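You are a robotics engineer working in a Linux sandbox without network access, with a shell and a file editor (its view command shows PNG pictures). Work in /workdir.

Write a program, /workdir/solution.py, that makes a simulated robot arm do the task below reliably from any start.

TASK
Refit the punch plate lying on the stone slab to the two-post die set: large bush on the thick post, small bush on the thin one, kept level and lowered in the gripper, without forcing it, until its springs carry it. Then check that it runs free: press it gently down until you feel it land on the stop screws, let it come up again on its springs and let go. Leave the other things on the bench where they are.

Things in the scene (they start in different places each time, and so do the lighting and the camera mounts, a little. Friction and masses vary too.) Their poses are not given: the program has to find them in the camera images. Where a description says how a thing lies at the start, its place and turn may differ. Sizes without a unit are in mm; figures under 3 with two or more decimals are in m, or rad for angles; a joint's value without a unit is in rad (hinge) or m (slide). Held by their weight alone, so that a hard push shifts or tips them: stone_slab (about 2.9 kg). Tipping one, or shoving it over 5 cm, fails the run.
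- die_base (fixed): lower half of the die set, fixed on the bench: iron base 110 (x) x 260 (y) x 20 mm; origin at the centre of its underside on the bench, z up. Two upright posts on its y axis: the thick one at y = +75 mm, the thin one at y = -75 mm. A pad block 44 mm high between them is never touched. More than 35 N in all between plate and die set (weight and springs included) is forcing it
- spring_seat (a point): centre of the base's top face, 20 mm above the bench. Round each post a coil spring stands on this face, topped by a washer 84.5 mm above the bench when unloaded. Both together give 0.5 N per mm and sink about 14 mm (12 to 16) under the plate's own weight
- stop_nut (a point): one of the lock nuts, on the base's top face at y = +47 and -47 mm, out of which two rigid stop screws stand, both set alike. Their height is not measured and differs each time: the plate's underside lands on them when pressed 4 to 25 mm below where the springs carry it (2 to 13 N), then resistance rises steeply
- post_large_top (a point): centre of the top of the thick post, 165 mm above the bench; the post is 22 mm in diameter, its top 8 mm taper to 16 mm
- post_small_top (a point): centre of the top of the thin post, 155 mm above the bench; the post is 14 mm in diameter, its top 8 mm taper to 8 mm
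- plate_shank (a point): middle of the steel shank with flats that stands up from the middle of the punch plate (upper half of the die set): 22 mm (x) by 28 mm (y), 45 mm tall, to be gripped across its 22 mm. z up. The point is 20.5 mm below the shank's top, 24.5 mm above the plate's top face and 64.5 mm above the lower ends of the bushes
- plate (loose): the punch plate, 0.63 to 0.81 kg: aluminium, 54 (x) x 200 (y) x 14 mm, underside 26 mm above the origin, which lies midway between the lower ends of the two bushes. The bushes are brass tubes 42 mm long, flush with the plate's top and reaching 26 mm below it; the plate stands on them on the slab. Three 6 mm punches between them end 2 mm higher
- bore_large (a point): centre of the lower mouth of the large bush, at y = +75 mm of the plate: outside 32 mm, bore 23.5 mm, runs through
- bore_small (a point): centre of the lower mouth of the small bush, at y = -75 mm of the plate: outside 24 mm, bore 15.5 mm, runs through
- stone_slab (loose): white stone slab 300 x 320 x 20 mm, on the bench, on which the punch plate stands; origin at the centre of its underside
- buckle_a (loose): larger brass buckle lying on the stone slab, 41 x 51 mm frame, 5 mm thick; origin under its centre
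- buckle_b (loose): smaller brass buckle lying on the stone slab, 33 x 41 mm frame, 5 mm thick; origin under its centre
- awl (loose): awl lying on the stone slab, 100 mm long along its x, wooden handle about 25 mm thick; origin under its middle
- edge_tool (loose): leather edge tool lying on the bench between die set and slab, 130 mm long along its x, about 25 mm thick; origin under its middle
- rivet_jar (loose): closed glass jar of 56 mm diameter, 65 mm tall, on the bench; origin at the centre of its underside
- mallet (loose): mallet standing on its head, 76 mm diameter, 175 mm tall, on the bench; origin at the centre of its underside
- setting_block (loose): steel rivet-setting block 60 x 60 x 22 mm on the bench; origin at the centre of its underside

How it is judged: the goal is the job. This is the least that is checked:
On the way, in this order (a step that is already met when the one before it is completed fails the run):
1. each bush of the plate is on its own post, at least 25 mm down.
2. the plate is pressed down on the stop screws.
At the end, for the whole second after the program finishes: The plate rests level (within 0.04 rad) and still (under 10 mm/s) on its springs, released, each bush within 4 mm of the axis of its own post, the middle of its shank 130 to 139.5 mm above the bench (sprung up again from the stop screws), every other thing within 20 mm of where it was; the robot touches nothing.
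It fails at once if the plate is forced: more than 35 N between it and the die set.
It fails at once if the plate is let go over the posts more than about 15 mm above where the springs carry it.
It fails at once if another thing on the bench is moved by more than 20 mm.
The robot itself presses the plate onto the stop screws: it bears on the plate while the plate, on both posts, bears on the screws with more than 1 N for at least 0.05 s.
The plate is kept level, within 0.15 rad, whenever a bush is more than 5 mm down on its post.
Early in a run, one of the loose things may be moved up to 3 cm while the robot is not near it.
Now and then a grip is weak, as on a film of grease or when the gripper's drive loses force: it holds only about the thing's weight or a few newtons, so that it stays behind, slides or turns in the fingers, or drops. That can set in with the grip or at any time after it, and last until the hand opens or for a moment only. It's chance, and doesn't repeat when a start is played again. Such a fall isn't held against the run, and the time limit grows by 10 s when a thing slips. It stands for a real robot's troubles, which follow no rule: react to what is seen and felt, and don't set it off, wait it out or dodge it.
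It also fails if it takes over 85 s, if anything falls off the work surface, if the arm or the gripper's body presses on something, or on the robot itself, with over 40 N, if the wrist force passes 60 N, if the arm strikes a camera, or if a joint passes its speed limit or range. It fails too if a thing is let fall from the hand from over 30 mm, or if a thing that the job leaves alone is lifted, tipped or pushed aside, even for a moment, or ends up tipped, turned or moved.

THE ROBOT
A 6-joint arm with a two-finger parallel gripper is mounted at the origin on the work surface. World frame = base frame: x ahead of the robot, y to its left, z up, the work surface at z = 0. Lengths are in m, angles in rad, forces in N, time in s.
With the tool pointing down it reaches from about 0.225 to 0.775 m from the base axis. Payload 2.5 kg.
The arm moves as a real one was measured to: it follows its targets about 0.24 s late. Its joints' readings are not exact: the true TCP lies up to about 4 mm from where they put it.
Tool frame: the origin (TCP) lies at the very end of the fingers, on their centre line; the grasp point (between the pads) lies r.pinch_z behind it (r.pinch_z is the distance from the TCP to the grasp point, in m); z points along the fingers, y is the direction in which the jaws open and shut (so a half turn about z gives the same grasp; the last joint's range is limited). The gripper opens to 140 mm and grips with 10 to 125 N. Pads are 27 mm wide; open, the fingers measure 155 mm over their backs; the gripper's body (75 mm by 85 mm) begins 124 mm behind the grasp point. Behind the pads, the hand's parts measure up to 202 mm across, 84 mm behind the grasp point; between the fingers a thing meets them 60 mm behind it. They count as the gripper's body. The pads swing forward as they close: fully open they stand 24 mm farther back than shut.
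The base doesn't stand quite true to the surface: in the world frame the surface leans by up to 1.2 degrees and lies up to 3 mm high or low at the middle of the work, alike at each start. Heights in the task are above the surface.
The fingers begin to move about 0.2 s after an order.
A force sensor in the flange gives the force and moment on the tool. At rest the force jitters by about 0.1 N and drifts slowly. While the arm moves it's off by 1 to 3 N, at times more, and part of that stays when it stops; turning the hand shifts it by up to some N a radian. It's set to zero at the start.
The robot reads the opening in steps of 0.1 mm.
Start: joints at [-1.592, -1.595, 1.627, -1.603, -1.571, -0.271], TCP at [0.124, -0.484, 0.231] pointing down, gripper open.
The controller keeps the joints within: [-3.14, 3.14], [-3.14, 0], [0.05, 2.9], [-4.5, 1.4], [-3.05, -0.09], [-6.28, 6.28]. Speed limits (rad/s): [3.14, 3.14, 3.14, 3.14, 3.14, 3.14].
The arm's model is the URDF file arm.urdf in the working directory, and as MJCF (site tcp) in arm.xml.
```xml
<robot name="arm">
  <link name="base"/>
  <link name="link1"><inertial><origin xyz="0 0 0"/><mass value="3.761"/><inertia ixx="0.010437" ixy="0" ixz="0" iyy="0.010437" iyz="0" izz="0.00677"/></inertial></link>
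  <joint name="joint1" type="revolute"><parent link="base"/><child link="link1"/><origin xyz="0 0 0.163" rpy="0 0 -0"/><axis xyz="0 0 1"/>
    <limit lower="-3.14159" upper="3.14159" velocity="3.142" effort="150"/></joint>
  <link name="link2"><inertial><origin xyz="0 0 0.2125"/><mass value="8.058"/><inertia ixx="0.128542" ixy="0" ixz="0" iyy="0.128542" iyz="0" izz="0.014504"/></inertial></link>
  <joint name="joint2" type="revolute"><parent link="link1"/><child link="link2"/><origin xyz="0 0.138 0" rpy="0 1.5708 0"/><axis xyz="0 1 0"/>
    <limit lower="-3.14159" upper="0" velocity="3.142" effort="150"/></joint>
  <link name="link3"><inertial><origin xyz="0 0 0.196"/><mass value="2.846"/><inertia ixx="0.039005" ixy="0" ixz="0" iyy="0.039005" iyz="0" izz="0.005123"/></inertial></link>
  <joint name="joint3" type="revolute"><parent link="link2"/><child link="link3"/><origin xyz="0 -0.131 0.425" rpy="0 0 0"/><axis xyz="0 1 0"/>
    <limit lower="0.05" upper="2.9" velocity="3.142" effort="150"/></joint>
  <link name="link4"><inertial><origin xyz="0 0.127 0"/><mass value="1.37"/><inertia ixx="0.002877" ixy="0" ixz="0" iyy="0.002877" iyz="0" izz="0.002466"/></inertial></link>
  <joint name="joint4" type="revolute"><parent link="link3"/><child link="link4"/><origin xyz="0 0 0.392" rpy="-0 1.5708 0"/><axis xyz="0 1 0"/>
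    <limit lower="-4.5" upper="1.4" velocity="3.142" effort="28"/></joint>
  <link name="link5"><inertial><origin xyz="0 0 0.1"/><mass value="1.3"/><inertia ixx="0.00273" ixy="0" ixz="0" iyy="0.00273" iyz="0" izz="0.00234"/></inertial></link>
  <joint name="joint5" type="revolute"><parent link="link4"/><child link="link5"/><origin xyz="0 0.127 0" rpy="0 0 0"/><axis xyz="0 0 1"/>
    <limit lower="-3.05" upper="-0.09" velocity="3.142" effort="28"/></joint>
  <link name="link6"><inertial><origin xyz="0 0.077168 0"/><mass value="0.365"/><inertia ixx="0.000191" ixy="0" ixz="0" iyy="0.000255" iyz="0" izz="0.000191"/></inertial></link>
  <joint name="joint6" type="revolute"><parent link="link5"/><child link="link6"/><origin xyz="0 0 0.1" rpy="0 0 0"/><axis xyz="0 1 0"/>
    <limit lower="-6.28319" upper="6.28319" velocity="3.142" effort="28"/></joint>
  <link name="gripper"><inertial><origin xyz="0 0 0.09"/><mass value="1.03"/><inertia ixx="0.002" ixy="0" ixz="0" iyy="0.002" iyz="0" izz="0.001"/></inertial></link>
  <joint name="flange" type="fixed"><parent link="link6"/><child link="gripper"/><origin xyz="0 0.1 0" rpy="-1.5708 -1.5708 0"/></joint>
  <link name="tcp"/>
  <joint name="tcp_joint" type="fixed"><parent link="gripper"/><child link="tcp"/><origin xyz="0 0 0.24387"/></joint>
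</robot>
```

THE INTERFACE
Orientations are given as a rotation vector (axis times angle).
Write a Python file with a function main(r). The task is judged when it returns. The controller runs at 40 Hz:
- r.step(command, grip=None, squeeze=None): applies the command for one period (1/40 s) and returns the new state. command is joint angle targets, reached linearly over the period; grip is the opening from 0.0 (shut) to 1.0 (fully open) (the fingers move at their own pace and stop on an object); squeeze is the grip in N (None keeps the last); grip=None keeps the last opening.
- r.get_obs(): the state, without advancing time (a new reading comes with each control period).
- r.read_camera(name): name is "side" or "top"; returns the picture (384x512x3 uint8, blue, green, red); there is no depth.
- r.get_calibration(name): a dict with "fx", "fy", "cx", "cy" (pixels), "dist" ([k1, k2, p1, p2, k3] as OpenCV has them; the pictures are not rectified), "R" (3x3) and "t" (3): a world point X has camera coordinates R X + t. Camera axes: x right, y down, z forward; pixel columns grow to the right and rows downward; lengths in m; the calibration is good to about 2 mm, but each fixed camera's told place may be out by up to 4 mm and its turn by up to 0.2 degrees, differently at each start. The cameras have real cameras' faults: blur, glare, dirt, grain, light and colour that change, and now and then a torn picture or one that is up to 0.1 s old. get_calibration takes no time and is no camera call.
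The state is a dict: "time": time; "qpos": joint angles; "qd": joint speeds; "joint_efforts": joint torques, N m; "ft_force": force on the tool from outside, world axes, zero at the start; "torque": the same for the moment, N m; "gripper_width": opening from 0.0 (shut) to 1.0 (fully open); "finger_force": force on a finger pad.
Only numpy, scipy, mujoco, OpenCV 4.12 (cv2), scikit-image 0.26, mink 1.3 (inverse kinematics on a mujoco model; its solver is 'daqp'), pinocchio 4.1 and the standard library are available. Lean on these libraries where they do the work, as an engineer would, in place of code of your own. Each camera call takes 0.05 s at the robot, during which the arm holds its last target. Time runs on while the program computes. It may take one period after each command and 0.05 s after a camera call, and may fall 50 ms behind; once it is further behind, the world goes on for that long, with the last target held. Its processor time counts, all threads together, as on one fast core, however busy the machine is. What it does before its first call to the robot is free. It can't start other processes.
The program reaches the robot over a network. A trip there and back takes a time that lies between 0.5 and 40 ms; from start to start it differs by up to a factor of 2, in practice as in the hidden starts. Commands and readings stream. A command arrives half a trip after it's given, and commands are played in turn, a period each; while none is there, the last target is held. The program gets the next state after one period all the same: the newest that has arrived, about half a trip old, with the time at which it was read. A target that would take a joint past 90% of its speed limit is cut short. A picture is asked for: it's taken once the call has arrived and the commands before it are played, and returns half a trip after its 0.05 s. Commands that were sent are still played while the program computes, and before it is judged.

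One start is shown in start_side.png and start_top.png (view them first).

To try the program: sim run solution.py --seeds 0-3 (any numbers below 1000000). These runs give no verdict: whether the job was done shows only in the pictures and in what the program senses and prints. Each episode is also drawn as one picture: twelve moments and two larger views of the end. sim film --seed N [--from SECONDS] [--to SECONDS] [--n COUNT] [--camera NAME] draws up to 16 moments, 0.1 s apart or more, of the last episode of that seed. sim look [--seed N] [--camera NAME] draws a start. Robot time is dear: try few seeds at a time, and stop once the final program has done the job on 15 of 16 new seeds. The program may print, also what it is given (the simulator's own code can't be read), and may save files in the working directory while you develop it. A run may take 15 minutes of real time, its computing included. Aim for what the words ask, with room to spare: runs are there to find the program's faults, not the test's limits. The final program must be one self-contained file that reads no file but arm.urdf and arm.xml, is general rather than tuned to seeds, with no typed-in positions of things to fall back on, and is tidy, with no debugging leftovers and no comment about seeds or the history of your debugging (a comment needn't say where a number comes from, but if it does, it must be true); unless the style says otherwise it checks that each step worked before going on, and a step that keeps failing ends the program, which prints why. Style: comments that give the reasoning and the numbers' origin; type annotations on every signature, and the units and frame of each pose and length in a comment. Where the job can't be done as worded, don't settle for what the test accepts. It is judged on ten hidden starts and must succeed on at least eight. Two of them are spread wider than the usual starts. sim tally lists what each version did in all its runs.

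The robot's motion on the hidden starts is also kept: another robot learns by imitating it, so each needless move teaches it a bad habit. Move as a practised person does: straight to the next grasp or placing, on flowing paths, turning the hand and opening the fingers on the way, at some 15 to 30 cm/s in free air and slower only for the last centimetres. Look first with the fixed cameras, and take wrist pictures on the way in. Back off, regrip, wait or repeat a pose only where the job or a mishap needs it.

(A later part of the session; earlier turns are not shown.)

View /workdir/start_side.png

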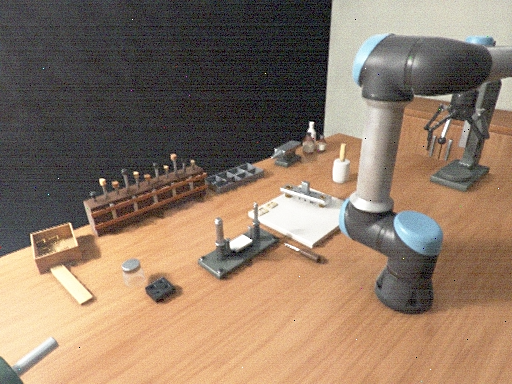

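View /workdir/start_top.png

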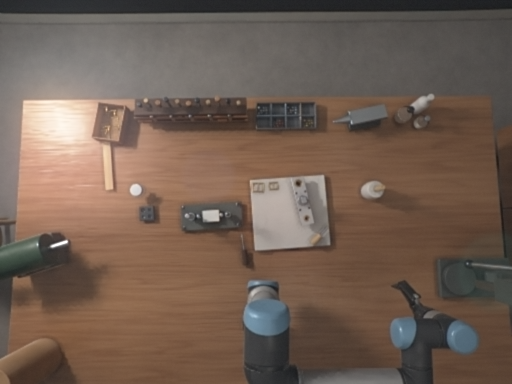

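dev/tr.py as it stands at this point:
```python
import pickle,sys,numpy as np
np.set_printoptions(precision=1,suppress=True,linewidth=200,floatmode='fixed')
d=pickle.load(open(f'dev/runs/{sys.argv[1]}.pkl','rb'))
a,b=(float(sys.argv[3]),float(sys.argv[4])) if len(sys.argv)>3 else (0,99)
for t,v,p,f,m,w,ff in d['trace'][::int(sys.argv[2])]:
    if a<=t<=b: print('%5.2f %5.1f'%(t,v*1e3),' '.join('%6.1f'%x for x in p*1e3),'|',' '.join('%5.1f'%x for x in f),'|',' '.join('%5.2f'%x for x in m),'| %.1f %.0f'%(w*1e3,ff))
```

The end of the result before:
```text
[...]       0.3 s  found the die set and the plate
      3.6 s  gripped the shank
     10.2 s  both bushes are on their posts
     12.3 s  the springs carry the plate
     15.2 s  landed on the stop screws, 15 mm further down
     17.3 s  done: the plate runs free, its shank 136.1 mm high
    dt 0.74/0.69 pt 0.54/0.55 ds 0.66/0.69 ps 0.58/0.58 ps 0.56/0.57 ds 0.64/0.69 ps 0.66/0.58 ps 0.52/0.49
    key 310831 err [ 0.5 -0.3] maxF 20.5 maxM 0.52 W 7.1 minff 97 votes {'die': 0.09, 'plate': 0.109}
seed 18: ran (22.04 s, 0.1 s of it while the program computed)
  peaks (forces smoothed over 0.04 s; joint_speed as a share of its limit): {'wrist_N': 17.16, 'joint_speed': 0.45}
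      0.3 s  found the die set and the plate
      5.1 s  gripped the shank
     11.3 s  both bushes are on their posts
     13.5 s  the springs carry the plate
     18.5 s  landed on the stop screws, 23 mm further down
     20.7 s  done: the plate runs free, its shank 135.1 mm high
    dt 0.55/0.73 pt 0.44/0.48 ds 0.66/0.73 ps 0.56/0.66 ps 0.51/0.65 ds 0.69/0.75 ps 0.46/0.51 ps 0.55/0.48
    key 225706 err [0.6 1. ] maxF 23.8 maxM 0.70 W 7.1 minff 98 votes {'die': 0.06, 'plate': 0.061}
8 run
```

```bash
cd /workdir; python dev/tr.py 369751 2 10 18.5; echo; python dev/tr.py 22367 1 14.2 15.1; sim film --seed 11 --from 7 --to 19 --n 12 --camera side
```

```text
11.36 -14.0   -0.0    0.7  177.8    0.5   -0.2   -0.2 |   0.1   0.2   0.7 | -0.08  0.04 -0.01 | 18.0 105
11.41 -14.0   -0.0    0.5  175.3    0.3   -0.1   -0.3 |  -0.2  -0.0   0.1 |  0.00 -0.08  0.00 | 18.0 105
11.46 -14.0   -0.0    0.3  173.1    0.1    0.1   -0.3 |   0.2  -2.7   4.2 |  0.19  0.18 -0.03 | 18.0 105
11.51   3.7    0.3    0.4  171.7    0.8   -0.9   -0.4 |  -0.1  -2.2  13.6 |  0.92  0.34  0.09 | 18.1 106
11.56   5.6    0.7    0.7  171.0    2.0   -2.5   -0.4 |  -0.7  -3.4  19.9 |  1.38  0.30  0.11 | 18.1 107
11.61   5.6    1.0    0.8  170.5    2.8   -3.7   -0.4 |  -0.7  -4.2  24.6 |  1.66  0.43  0.14 | 18.1 108
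11.66   5.6    1.2    0.9  170.2    3.4   -4.6   -0.5 |  -1.0  -4.7  27.5 |  1.86  0.45  0.15 | 18.1 108
11.71   5.6    1.3    0.9  170.1    3.8   -5.1   -0.5 |  -1.0  -4.9  29.1 |  1.93  0.54  0.17 | 18.1 108
11.76   5.6    1.3    0.9  170.0    3.9   -5.4   -0.5 |  -0.3  -4.5  27.1 |  1.79  0.52  0.12 | 18.1 108
11.81   5.6    1.3    0.8  169.9    3.9   -5.4   -0.5 |  -0.6  -4.0  27.5 |  1.81  0.41  0.11 | 18.1 108
11.86   5.6    1.3    0.8  169.9    4.1   -5.4   -0.5 |  -0.4  -2.9  26.0 |  1.73  0.31  0.07 | 18.1 108
12.93 -14.0    2.5   -0.4  172.1   -3.9    0.1   -2.5 |  -0.2  -0.1   0.1 |  0.01 -0.09  0.00 | 18.0 105
12.97 -14.0    1.8   -0.3  171.1   -2.8    0.1   -1.8 |   0.1   0.1   0.1 | -0.05  0.06  0.01 | 18.0 105
13.03 -14.0    1.2   -0.2  170.1   -2.0    0.1   -1.3 |   0.1  -0.2   0.3 |  0.04  0.08 -0.01 | 18.0 105
13.07 -14.0    0.9   -0.1  169.3   -1.4    0.0   -0.9 |  -0.2  -0.1   0.2 |  0.02 -0.06  0.02 | 18.0 105
13.12 -14.0    0.6   -0.1  168.3   -1.0    0.1   -0.6 |  -0.2   0.0   0.5 | -0.05 -0.07  0.01 | 18.0 105
13.18 -13.0    0.4   -0.1  167.6   -0.6   -0.1   -0.4 |  -0.0  -0.7   4.4 |  0.25  0.07  0.02 | 18.0 105
13.22  -1.3    0.5    0.1  167.1    0.2   -0.8   -0.3 |  -0.3  -1.4   7.5 |  0.51  0.04  0.02 | 18.1 106
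13.28   5.6    0.6    0.2  166.7    0.7   -1.4   -0.2 |  -0.2  -2.0  10.6 |  0.76  0.13  0.04 | 18.1 106
13.32   5.6    0.6    0.3  166.3    1.2   -1.9   -0.2 |  -0.0  -2.6  12.7 |  0.84  0.31  0.07 | 18.1 106
13.38   5.6    0.7    0.3  166.1    1.4   -2.3   -0.2 |  -0.5  -2.9  13.9 |  1.01  0.26  0.09 | 18.1 106
13.43   5.6    0.7    0.4  166.0    1.7   -2.5   -0.1 |  -0.5  -2.9  14.5 |  0.98  0.31  0.10 | 18.1 106
13.47   5.6    0.7    0.4  165.9    1.8   -2.6   -0.1 |  -0.6  -2.8  14.3 |  1.02  0.20  0.08 | 18.1 106
13.53   5.6    0.7    0.4  166.0    1.9   -2.6   -0.2 |  -0.3  -2.3  13.8 |  1.00  0.22  0.05 | 18.1 106
14.57 -14.0    2.9   -0.9  172.9    0.1   -0.5   -2.2 |   0.3  -0.4   0.4 |  0.15  0.12 -0.00 | 18.0 105
14.62 -14.0    3.3   -1.0  171.7   -0.0   -0.3   -1.6 |   0.2   0.2   0.1 | -0.08  0.05  0.01 | 18.0 105
14.67 -14.0    3.6   -1.1  170.5   -0.1   -0.1   -1.2 |  -0.1  -0.0   0.4 |  0.01 -0.07  0.00 | 18.0 105
14.72 -14.0    3.8   -1.2  169.5   -0.1    0.0   -0.8 |  -0.2   0.5   0.3 | -0.20 -0.08  0.01 | 18.0 105
14.77 -14.0    3.9   -1.2  168.5   -0.1    0.1   -0.6 |  -0.0   0.0   0.4 | -0.03 -0.03  0.01 | 18.0 105
14.82 -14.0    4.1   -1.2  167.6   -0.1    0.1   -0.4 |   0.0   0.3   0.5 | -0.12  0.01 -0.01 | 18.0 105
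14.87 -14.0    4.2   -1.2  166.8   -0.1    0.0   -0.3 |  -0.4   0.2   3.1 |  0.01 -0.06  0.01 | 18.0 105
14.92  -4.1    4.4   -1.1  166.3    0.4   -0.5   -0.2 |  -0.2  -1.0   7.6 |  0.44  0.19  0.05 | 18.1 106
14.97   5.6    4.6   -1.0  165.9    1.0   -1.2   -0.1 |  -0.3  -1.7  10.7 |  0.69  0.27  0.07 | 18.1 106
15.02   5.6    4.8   -0.9  165.6    1.4   -1.8   -0.1 |  -0.6  -2.5  13.3 |  0.99  0.25  0.09 | 18.1 106
15.07   5.6    4.9   -0.8  165.3    1.7   -2.3   -0.1 |  -0.9  -3.0  15.3 |  1.07  0.25  0.12 | 18.1 107
15.12   5.6    5.0   -0.8  165.2    1.9   -2.6   -0.1 |  -1.0  -2.8  16.0 |  1.12  0.24  0.11 | 18.1 107
15.17   5.6    5.0   -0.8  165.2    2.1   -2.7   -0.0 |  -1.0  -2.9  15.9 |  1.21  0.26  0.13 | 18.1 107
15.22   5.6    5.0   -0.8  165.2    2.2   -2.8   -0.0 |  -1.0  -2.3  15.2 |  1.15  0.21  0.10 | 18.1 107
16.38 -14.0    0.6   -0.2  172.2   -0.3   -0.2   -1.5 |   0.3   0.2   0.1 | -0.07  0.13  0.01 | 18.0 105
16.43 -14.0   -0.8    0.2  171.2   -0.2   -0.1   -1.0 |  -0.8   0.2   0.5 | -0.06 -0.27 -0.00 | 18.0 105
16.48 -14.0   -1.9    0.5  170.2   -0.2   -0.1   -0.6 |  -0.7  -0.2   0.2 |  0.08 -0.21 -0.01 | 18.0 105
16.53 -14.0   -2.6    0.8  169.3   -0.1   -0.1   -0.4 |  -0.2  -0.5   0.2 |  0.20 -0.06  0.01 | 18.0 105
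16.58 -14.0   -3.2    0.9  168.4   -0.1   -0.0   -0.3 |   0.0   0.0  -0.1 | -0.01  0.04  0.00 | 18.0 105
16.63 -14.0   -3.6    1.0  167.5   -0.1    0.0   -0.2 |  -0.2   0.4   0.2 | -0.15 -0.08 -0.00 | 18.0 105
16.68 -14.0   -3.8    1.1  166.7   -0.1    0.0   -0.1 |  -0.1   0.1   0.3 | -0.04 -0.04  0.00 | 18.0 105
16.73 -14.0   -4.0    1.1  166.0   -0.1    0.0   -0.1 |  -0.4  -0.0   0.3 | -0.00 -0.15  0.00 | 18.0 105
16.78 -14.0   -4.1    1.2  165.2   -0.1    0.0   -0.0 |  -0.3  -0.2   0.1 |  0.07 -0.12  0.00 | 18.0 105
16.83 -14.0   -4.2    1.2  164.5   -0.1    0.0   -0.0 |  -0.1   0.1   0.4 | -0.04 -0.11 -0.02 | 18.0 105
16.88 -14.0   -4.2    1.2  163.8   -0.0   -0.2   -0.1 |   0.7   0.6   0.6 | -0.21 -0.01 -0.06 | 18.0 105
16.93 -13.6   -4.1    1.2  163.2    0.1   -0.4   -0.1 |   1.0   0.2   1.1 | -0.03 -0.08 -0.08 | 18.0 105
16.98 -12.6   -4.0    1.2  162.5    0.1   -0.7   -0.2 |   1.4  -0.1   1.0 |  0.09 -0.12 -0.12 | 18.0 105
17.03 -12.0   -3.9    1.3  161.9    0.2   -0.9   -0.3 |   1.9  -0.3   1.2 |  0.17 -0.13 -0.15 | 18.0 105
17.08 -10.8   -3.8    1.3  161.2    0.3   -1.1   -0.3 |   2.2  -0.1   1.6 |  0.15 -0.17 -0.19 | 18.0 105
17.13  -9.7   -3.7    1.3  160.6    0.4   -1.4   -0.4 |   3.0  -0.1   1.8 |  0.17 -0.05 -0.24 | 18.0 105
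17.18  -7.6   -3.6    1.3  160.0    0.4   -1.6   -0.4 |   3.4  -0.6   2.0 |  0.35 -0.08 -0.26 | 18.0 105
17.23  -7.0   -3.5    1.3  159.5    0.4   -1.8   -0.5 |   3.4  -0.6   2.5 |  0.30 -0.20 -0.29 | 18.0 105
17.28  -5.9   -3.4    1.2  158.9    0.5   -2.0   -0.6 |   3.7  -0.6   2.7 |  0.27 -0.25 -0.31 | 18.0 105
17.33  -4.9   -3.3    1.2  158.5    0.5   -2.2   -0.6 |   4.0  -1.3   3.6 |  0.36 -0.13 -0.32 | 18.0 105
17.38  -2.2   -3.2    1.2  158.1    0.5   -2.3   -0.7 |   3.3  -1.6   4.3 |  0.36 -0.27 -0.29 | 18.0 105
17.43  -4.3   -3.2    1.2  157.7    0.5   -2.2   -0.7 |   4.4  -0.2   0.0 | -0.00 -0.30 -0.40 | 18.0 105
17.48 -11.0   -3.1    1.1  157.2    0.3   -2.1   -0.7 |   4.8  -0.1   0.9 |  0.10 -0.16 -0.37 | 18.0 105
17.53  -9.1   -3.1    1.1  156.9    0.3   -2.0   -0.7 |   4.8   0.2   0.9 | -0.02 -0.08 -0.37 | 18.0 105
17.58  -9.0   -3.0    1.1  156.6    0.3   -2.0   -0.7 |   4.6   0.3   0.9 | -0.03 -0.08 -0.35 | 18.0 105
17.63  -9.0   -3.0    1.1  156.2    0.3   -1.9   -0.7 |   4.6  -0.1   0.9 |  0.10  0.02 -0.33 | 18.0 105
17.68  -9.6   -2.9    1.1  155.8    0.3   -1.8   -0.6 |   4.7  -0.2   0.9 |  0.12  0.13 -0.32 | 18.0 105
17.73  -9.6   -2.9    1.1  155.4    0.3   -1.7   -0.6 |   4.1  -0.3   0.9 |  0.15 -0.04 -0.30 | 18.0 105
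17.78  -9.5   -2.8    1.1  155.0    0.2   -1.6   -0.6 |   3.9   0.2   1.1 | -0.03 -0.03 -0.28 | 18.0 105
17.83  -9.4   -2.7    1.1  154.5    0.3   -1.6   -0.6 |   3.5  -0.0   1.0 |  0.05 -0.08 -0.27 | 18.0 105
17.88 -10.3   -2.7    1.1  154.0    0.2   -1.5   -0.6 |   3.4   0.0   1.3 |  0.03 -0.04 -0.25 | 18.0 105
17.93  -9.8   -2.6    1.1  153.6    0.2   -1.3   -0.6 |   3.0  -0.1   1.0 |  0.05 -0.09 -0.23 | 18.0 105
17.98 -11.1   -2.6    1.1  153.1    0.2   -1.2   -0.9 |   2.8  -0.1   0.6 |  0.06 -0.05 -0.22 | 18.0 105
18.03 -11.8   -2.5    1.1  152.6    0.2   -1.1   -1.1 |   2.6  -0.1   0.7 |  0.09 -0.01 -0.20 | 18.0 105
18.08 -12.6   -2.5    1.1  152.1    0.2   -1.0   -1.4 |   2.2   0.0   0.7 |  0.03 -0.08 -0.18 | 18.0 105
18.13 -12.7   -2.5    1.1  151.5    0.1   -0.9   -1.7 |   2.0  -0.1   0.4 |  0.07 -0.06 -0.15 | 18.0 105
18.18 -13.4   -2.5    1.1  151.0    0.1   -0.8   -2.1 |   2.0  -0.2   0.6 |  0.11  0.04 -0.13 | 18.0 105
18.23 -13.6   -2.5    1.1  150.4    0.1   -0.7   -2.4 |   1.4   0.1   0.1 | -0.00 -0.13 -0.12 | 18.0 105
18.28 -14.0   -2.4    1.1  149.8    0.1   -0.6   -2.7 |   1.3  -0.1   0.3 |  0.05 -0.09 -0.12 | 18.0 105
18.33 -14.0   -2.4    1.1  149.2    0.1   -0.6   -2.9 |   1.3   0.0   0.4 |  0.00 -0.04 -0.10 | 18.0 105
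18.38 -13.7   -2.4    1.1  148.5    0.1   -0.5   -3.2 |   1.0  -0.1   0.3 |  0.07 -0.10 -0.09 | 18.0 105
18.43 -14.0   -2.4    1.1  147.8    0.0   -0.5   -3.4 |   0.8  -0.3   0.2 |  0.13 -0.12 -0.09 | 18.0 105
18.48 -14.0   -2.4    1.1  147.2    0.0   -0.4   -3.5 |   0.9  -0.0   0.3 |  0.01 -0.05 -0.08 | 18.0 105

14.20  -5.1   -1.2    0.2   61.3    1.1   -1.9   -3.0 |  -1.1  -0.8  12.4 | -0.05  0.11 -0.02 | 19.3 99
14.22  -5.1   -1.2    0.2   61.2    1.1   -1.9   -3.0 |  -1.1  -0.8  12.5 | -0.07  0.10 -0.00 | 19.3 99
14.25  -5.1   -1.2    0.2   61.0    1.1   -1.9   -3.0 |  -1.0  -0.6  12.5 | -0.13  0.15 -0.02 | 19.3 99
14.28  -5.1   -1.2    0.2   60.9    1.1   -1.9   -3.0 |  -1.2  -0.7  12.4 | -0.10  0.09 -0.02 | 19.3 99
14.30  -5.1   -1.2    0.2   60.8    1.1   -1.9   -3.0 |  -0.9  -0.4  12.7 | -0.20  0.17 -0.01 | 19.3 99
14.32  -5.1   -1.2    0.2   60.7    1.1   -1.9   -3.0 |  -1.1  -0.4  12.5 | -0.21  0.11 -0.02 | 19.3 99
14.35  -5.0   -1.2    0.2   60.5    1.1   -1.9   -3.0 |  -1.3  -0.7  12.8 | -0.10  0.06 -0.02 | 19.3 99
14.38  -5.0   -1.2    0.2   60.4    1.1   -1.9   -3.0 |  -1.0  -0.8  12.8 | -0.07  0.15 -0.02 | 19.3 99
14.40  -5.0   -1.2    0.2   60.3    1.1   -1.9   -3.0 |  -1.1  -0.8  12.8 | -0.08  0.14 -0.01 | 19.3 99
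14.43  -5.0   -1.2    0.2   60.2    1.1   -1.9   -3.0 |  -1.0  -0.7  13.0 | -0.11  0.16 -0.02 | 19.3 99
14.45  -5.0   -1.2    0.2   60.0    1.1   -1.8   -3.0 |  -1.2  -0.6  13.1 | -0.15  0.12 -0.03 | 19.3 99
14.47  -5.0   -1.2    0.2   59.9    1.1   -1.8   -3.0 |  -1.2  -0.7  13.1 | -0.09  0.11 -0.01 | 19.3 99
14.50  -4.9   -1.2    0.2   59.8    1.0   -1.8   -3.0 |  -1.2  -0.9  13.2 | -0.04  0.10 -0.01 | 19.3 99
14.53  -4.9   -1.2    0.2   59.7    1.0   -1.8   -3.0 |  -1.5  -0.6  13.0 | -0.14  0.00 -0.03 | 19.3 99
14.55  -4.9   -1.2    0.2   59.5    1.0   -1.8   -3.0 |  -1.5  -0.7  13.1 | -0.12  0.03 -0.02 | 19.3 99
14.57  -4.9   -1.2    0.2   59.4    1.0   -1.8   -3.0 |  -1.4  -0.7  13.5 | -0.13  0.05 -0.01 | 19.3 99
14.60  -4.9   -1.2    0.2   59.3    1.0   -1.8   -3.0 |  -1.3  -0.5  13.6 | -0.18  0.08 -0.02 | 19.3 99
14.62  -4.8   -1.2    0.2   59.2    0.9   -1.8   -3.0 |  -2.1  -1.9  16.7 | -0.05  0.08 -0.03 | 19.3 100
14.65  23.3   -1.2    0.2   59.1    0.9   -1.9   -3.0 |  -2.8  -2.6  19.5 |  0.01  0.12 -0.04 | 19.3 100
14.68   0.0   -1.1    0.2   59.1    1.0   -2.0   -3.0 |  -3.7  -2.9  21.3 | -0.05  0.08 -0.04 | 19.3 100
14.70   0.0   -1.1    0.2   59.1    1.0   -2.1   -3.0 |  -4.2  -3.5  23.1 |  0.01  0.11 -0.05 | 19.3 100
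14.72   0.0   -1.1    0.2   59.1    1.1   -2.2   -3.0 |  -4.3  -3.6  23.4 |  0.03  0.12 -0.06 | 19.3 100
14.75   0.0   -1.1    0.2   59.1    1.1   -2.3   -3.0 |  -4.2  -3.7  23.4 |  0.06  0.18 -0.04 | 19.3 100
14.78   0.0   -1.1    0.2   59.1    1.1   -2.3   -3.0 |  -4.4  -3.6  23.5 |  0.05  0.08 -0.05 | 19.3 100
14.80   0.0   -1.1    0.2   59.1    1.2   -2.4   -3.0 |  -4.3  -3.4  23.0 |  0.02  0.08 -0.06 | 19.3 100
14.82   0.0   -1.1    0.2   59.1    1.2   -2.4   -3.0 |  -4.1  -3.3  22.8 |  0.04  0.08 -0.05 | 19.3 100
14.85   0.0   -1.1    0.2   59.1    1.2   -2.5   -3.0 |  -3.8  -3.0  22.5 |  0.01  0.11 -0.06 | 19.3 100
14.88   3.8   -1.1    0.2   59.1    1.3   -2.5   -3.0 |  -3.5  -2.7  22.1 | -0.04  0.12 -0.05 | 19.3 100
14.90   7.5   -1.1    0.2   59.1    1.3   -2.5   -3.0 |  -3.2  -2.4  21.9 | -0.06  0.12 -0.05 | 19.3 100
14.93  11.2   -1.1    0.2   59.1    1.3   -2.6   -3.0 |  -3.0  -2.2  21.2 | -0.05  0.07 -0.04 | 19.3 100
14.95  15.0   -1.1    0.2   59.1    1.4   -2.6   -3.0 |  -2.4  -1.7  20.6 | -0.11  0.10 -0.03 | 19.3 100
14.97  18.8   -1.2    0.2   59.1    1.4   -2.7   -3.0 |  -1.7  -1.6  19.3 | -0.01  0.16 -0.02 | 19.3 100
15.00  22.5   -1.2    0.2   59.1    1.4   -2.7   -3.0 |  -1.1  -0.6  17.6 | -0.17  0.13 -0.02 | 19.3 100
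15.03  26.2   -1.2    0.1   59.2    1.4   -2.6   -3.0 |  -0.6  -0.4  15.3 | -0.10  0.04 -0.03 | 19.3 99
15.05  30.0   -1.3    0.1   59.2    1.3   -2.4   -3.0 |   0.1   0.5  13.3 | -0.18  0.09 -0.03 | 19.3 99
15.07  30.0   -1.4    0.0   59.3    1.3   -2.4   -3.1 |   0.4   0.6  13.0 | -0.17  0.02 -0.04 | 19.3 99
15.10  30.0   -1.4    0.0   59.5    1.3   -2.4   -3.1 |   0.0   0.9  13.0 | -0.25 -0.17 -0.03 | 19.3 99
picture: /workdir/pics/part_0_11.png
```

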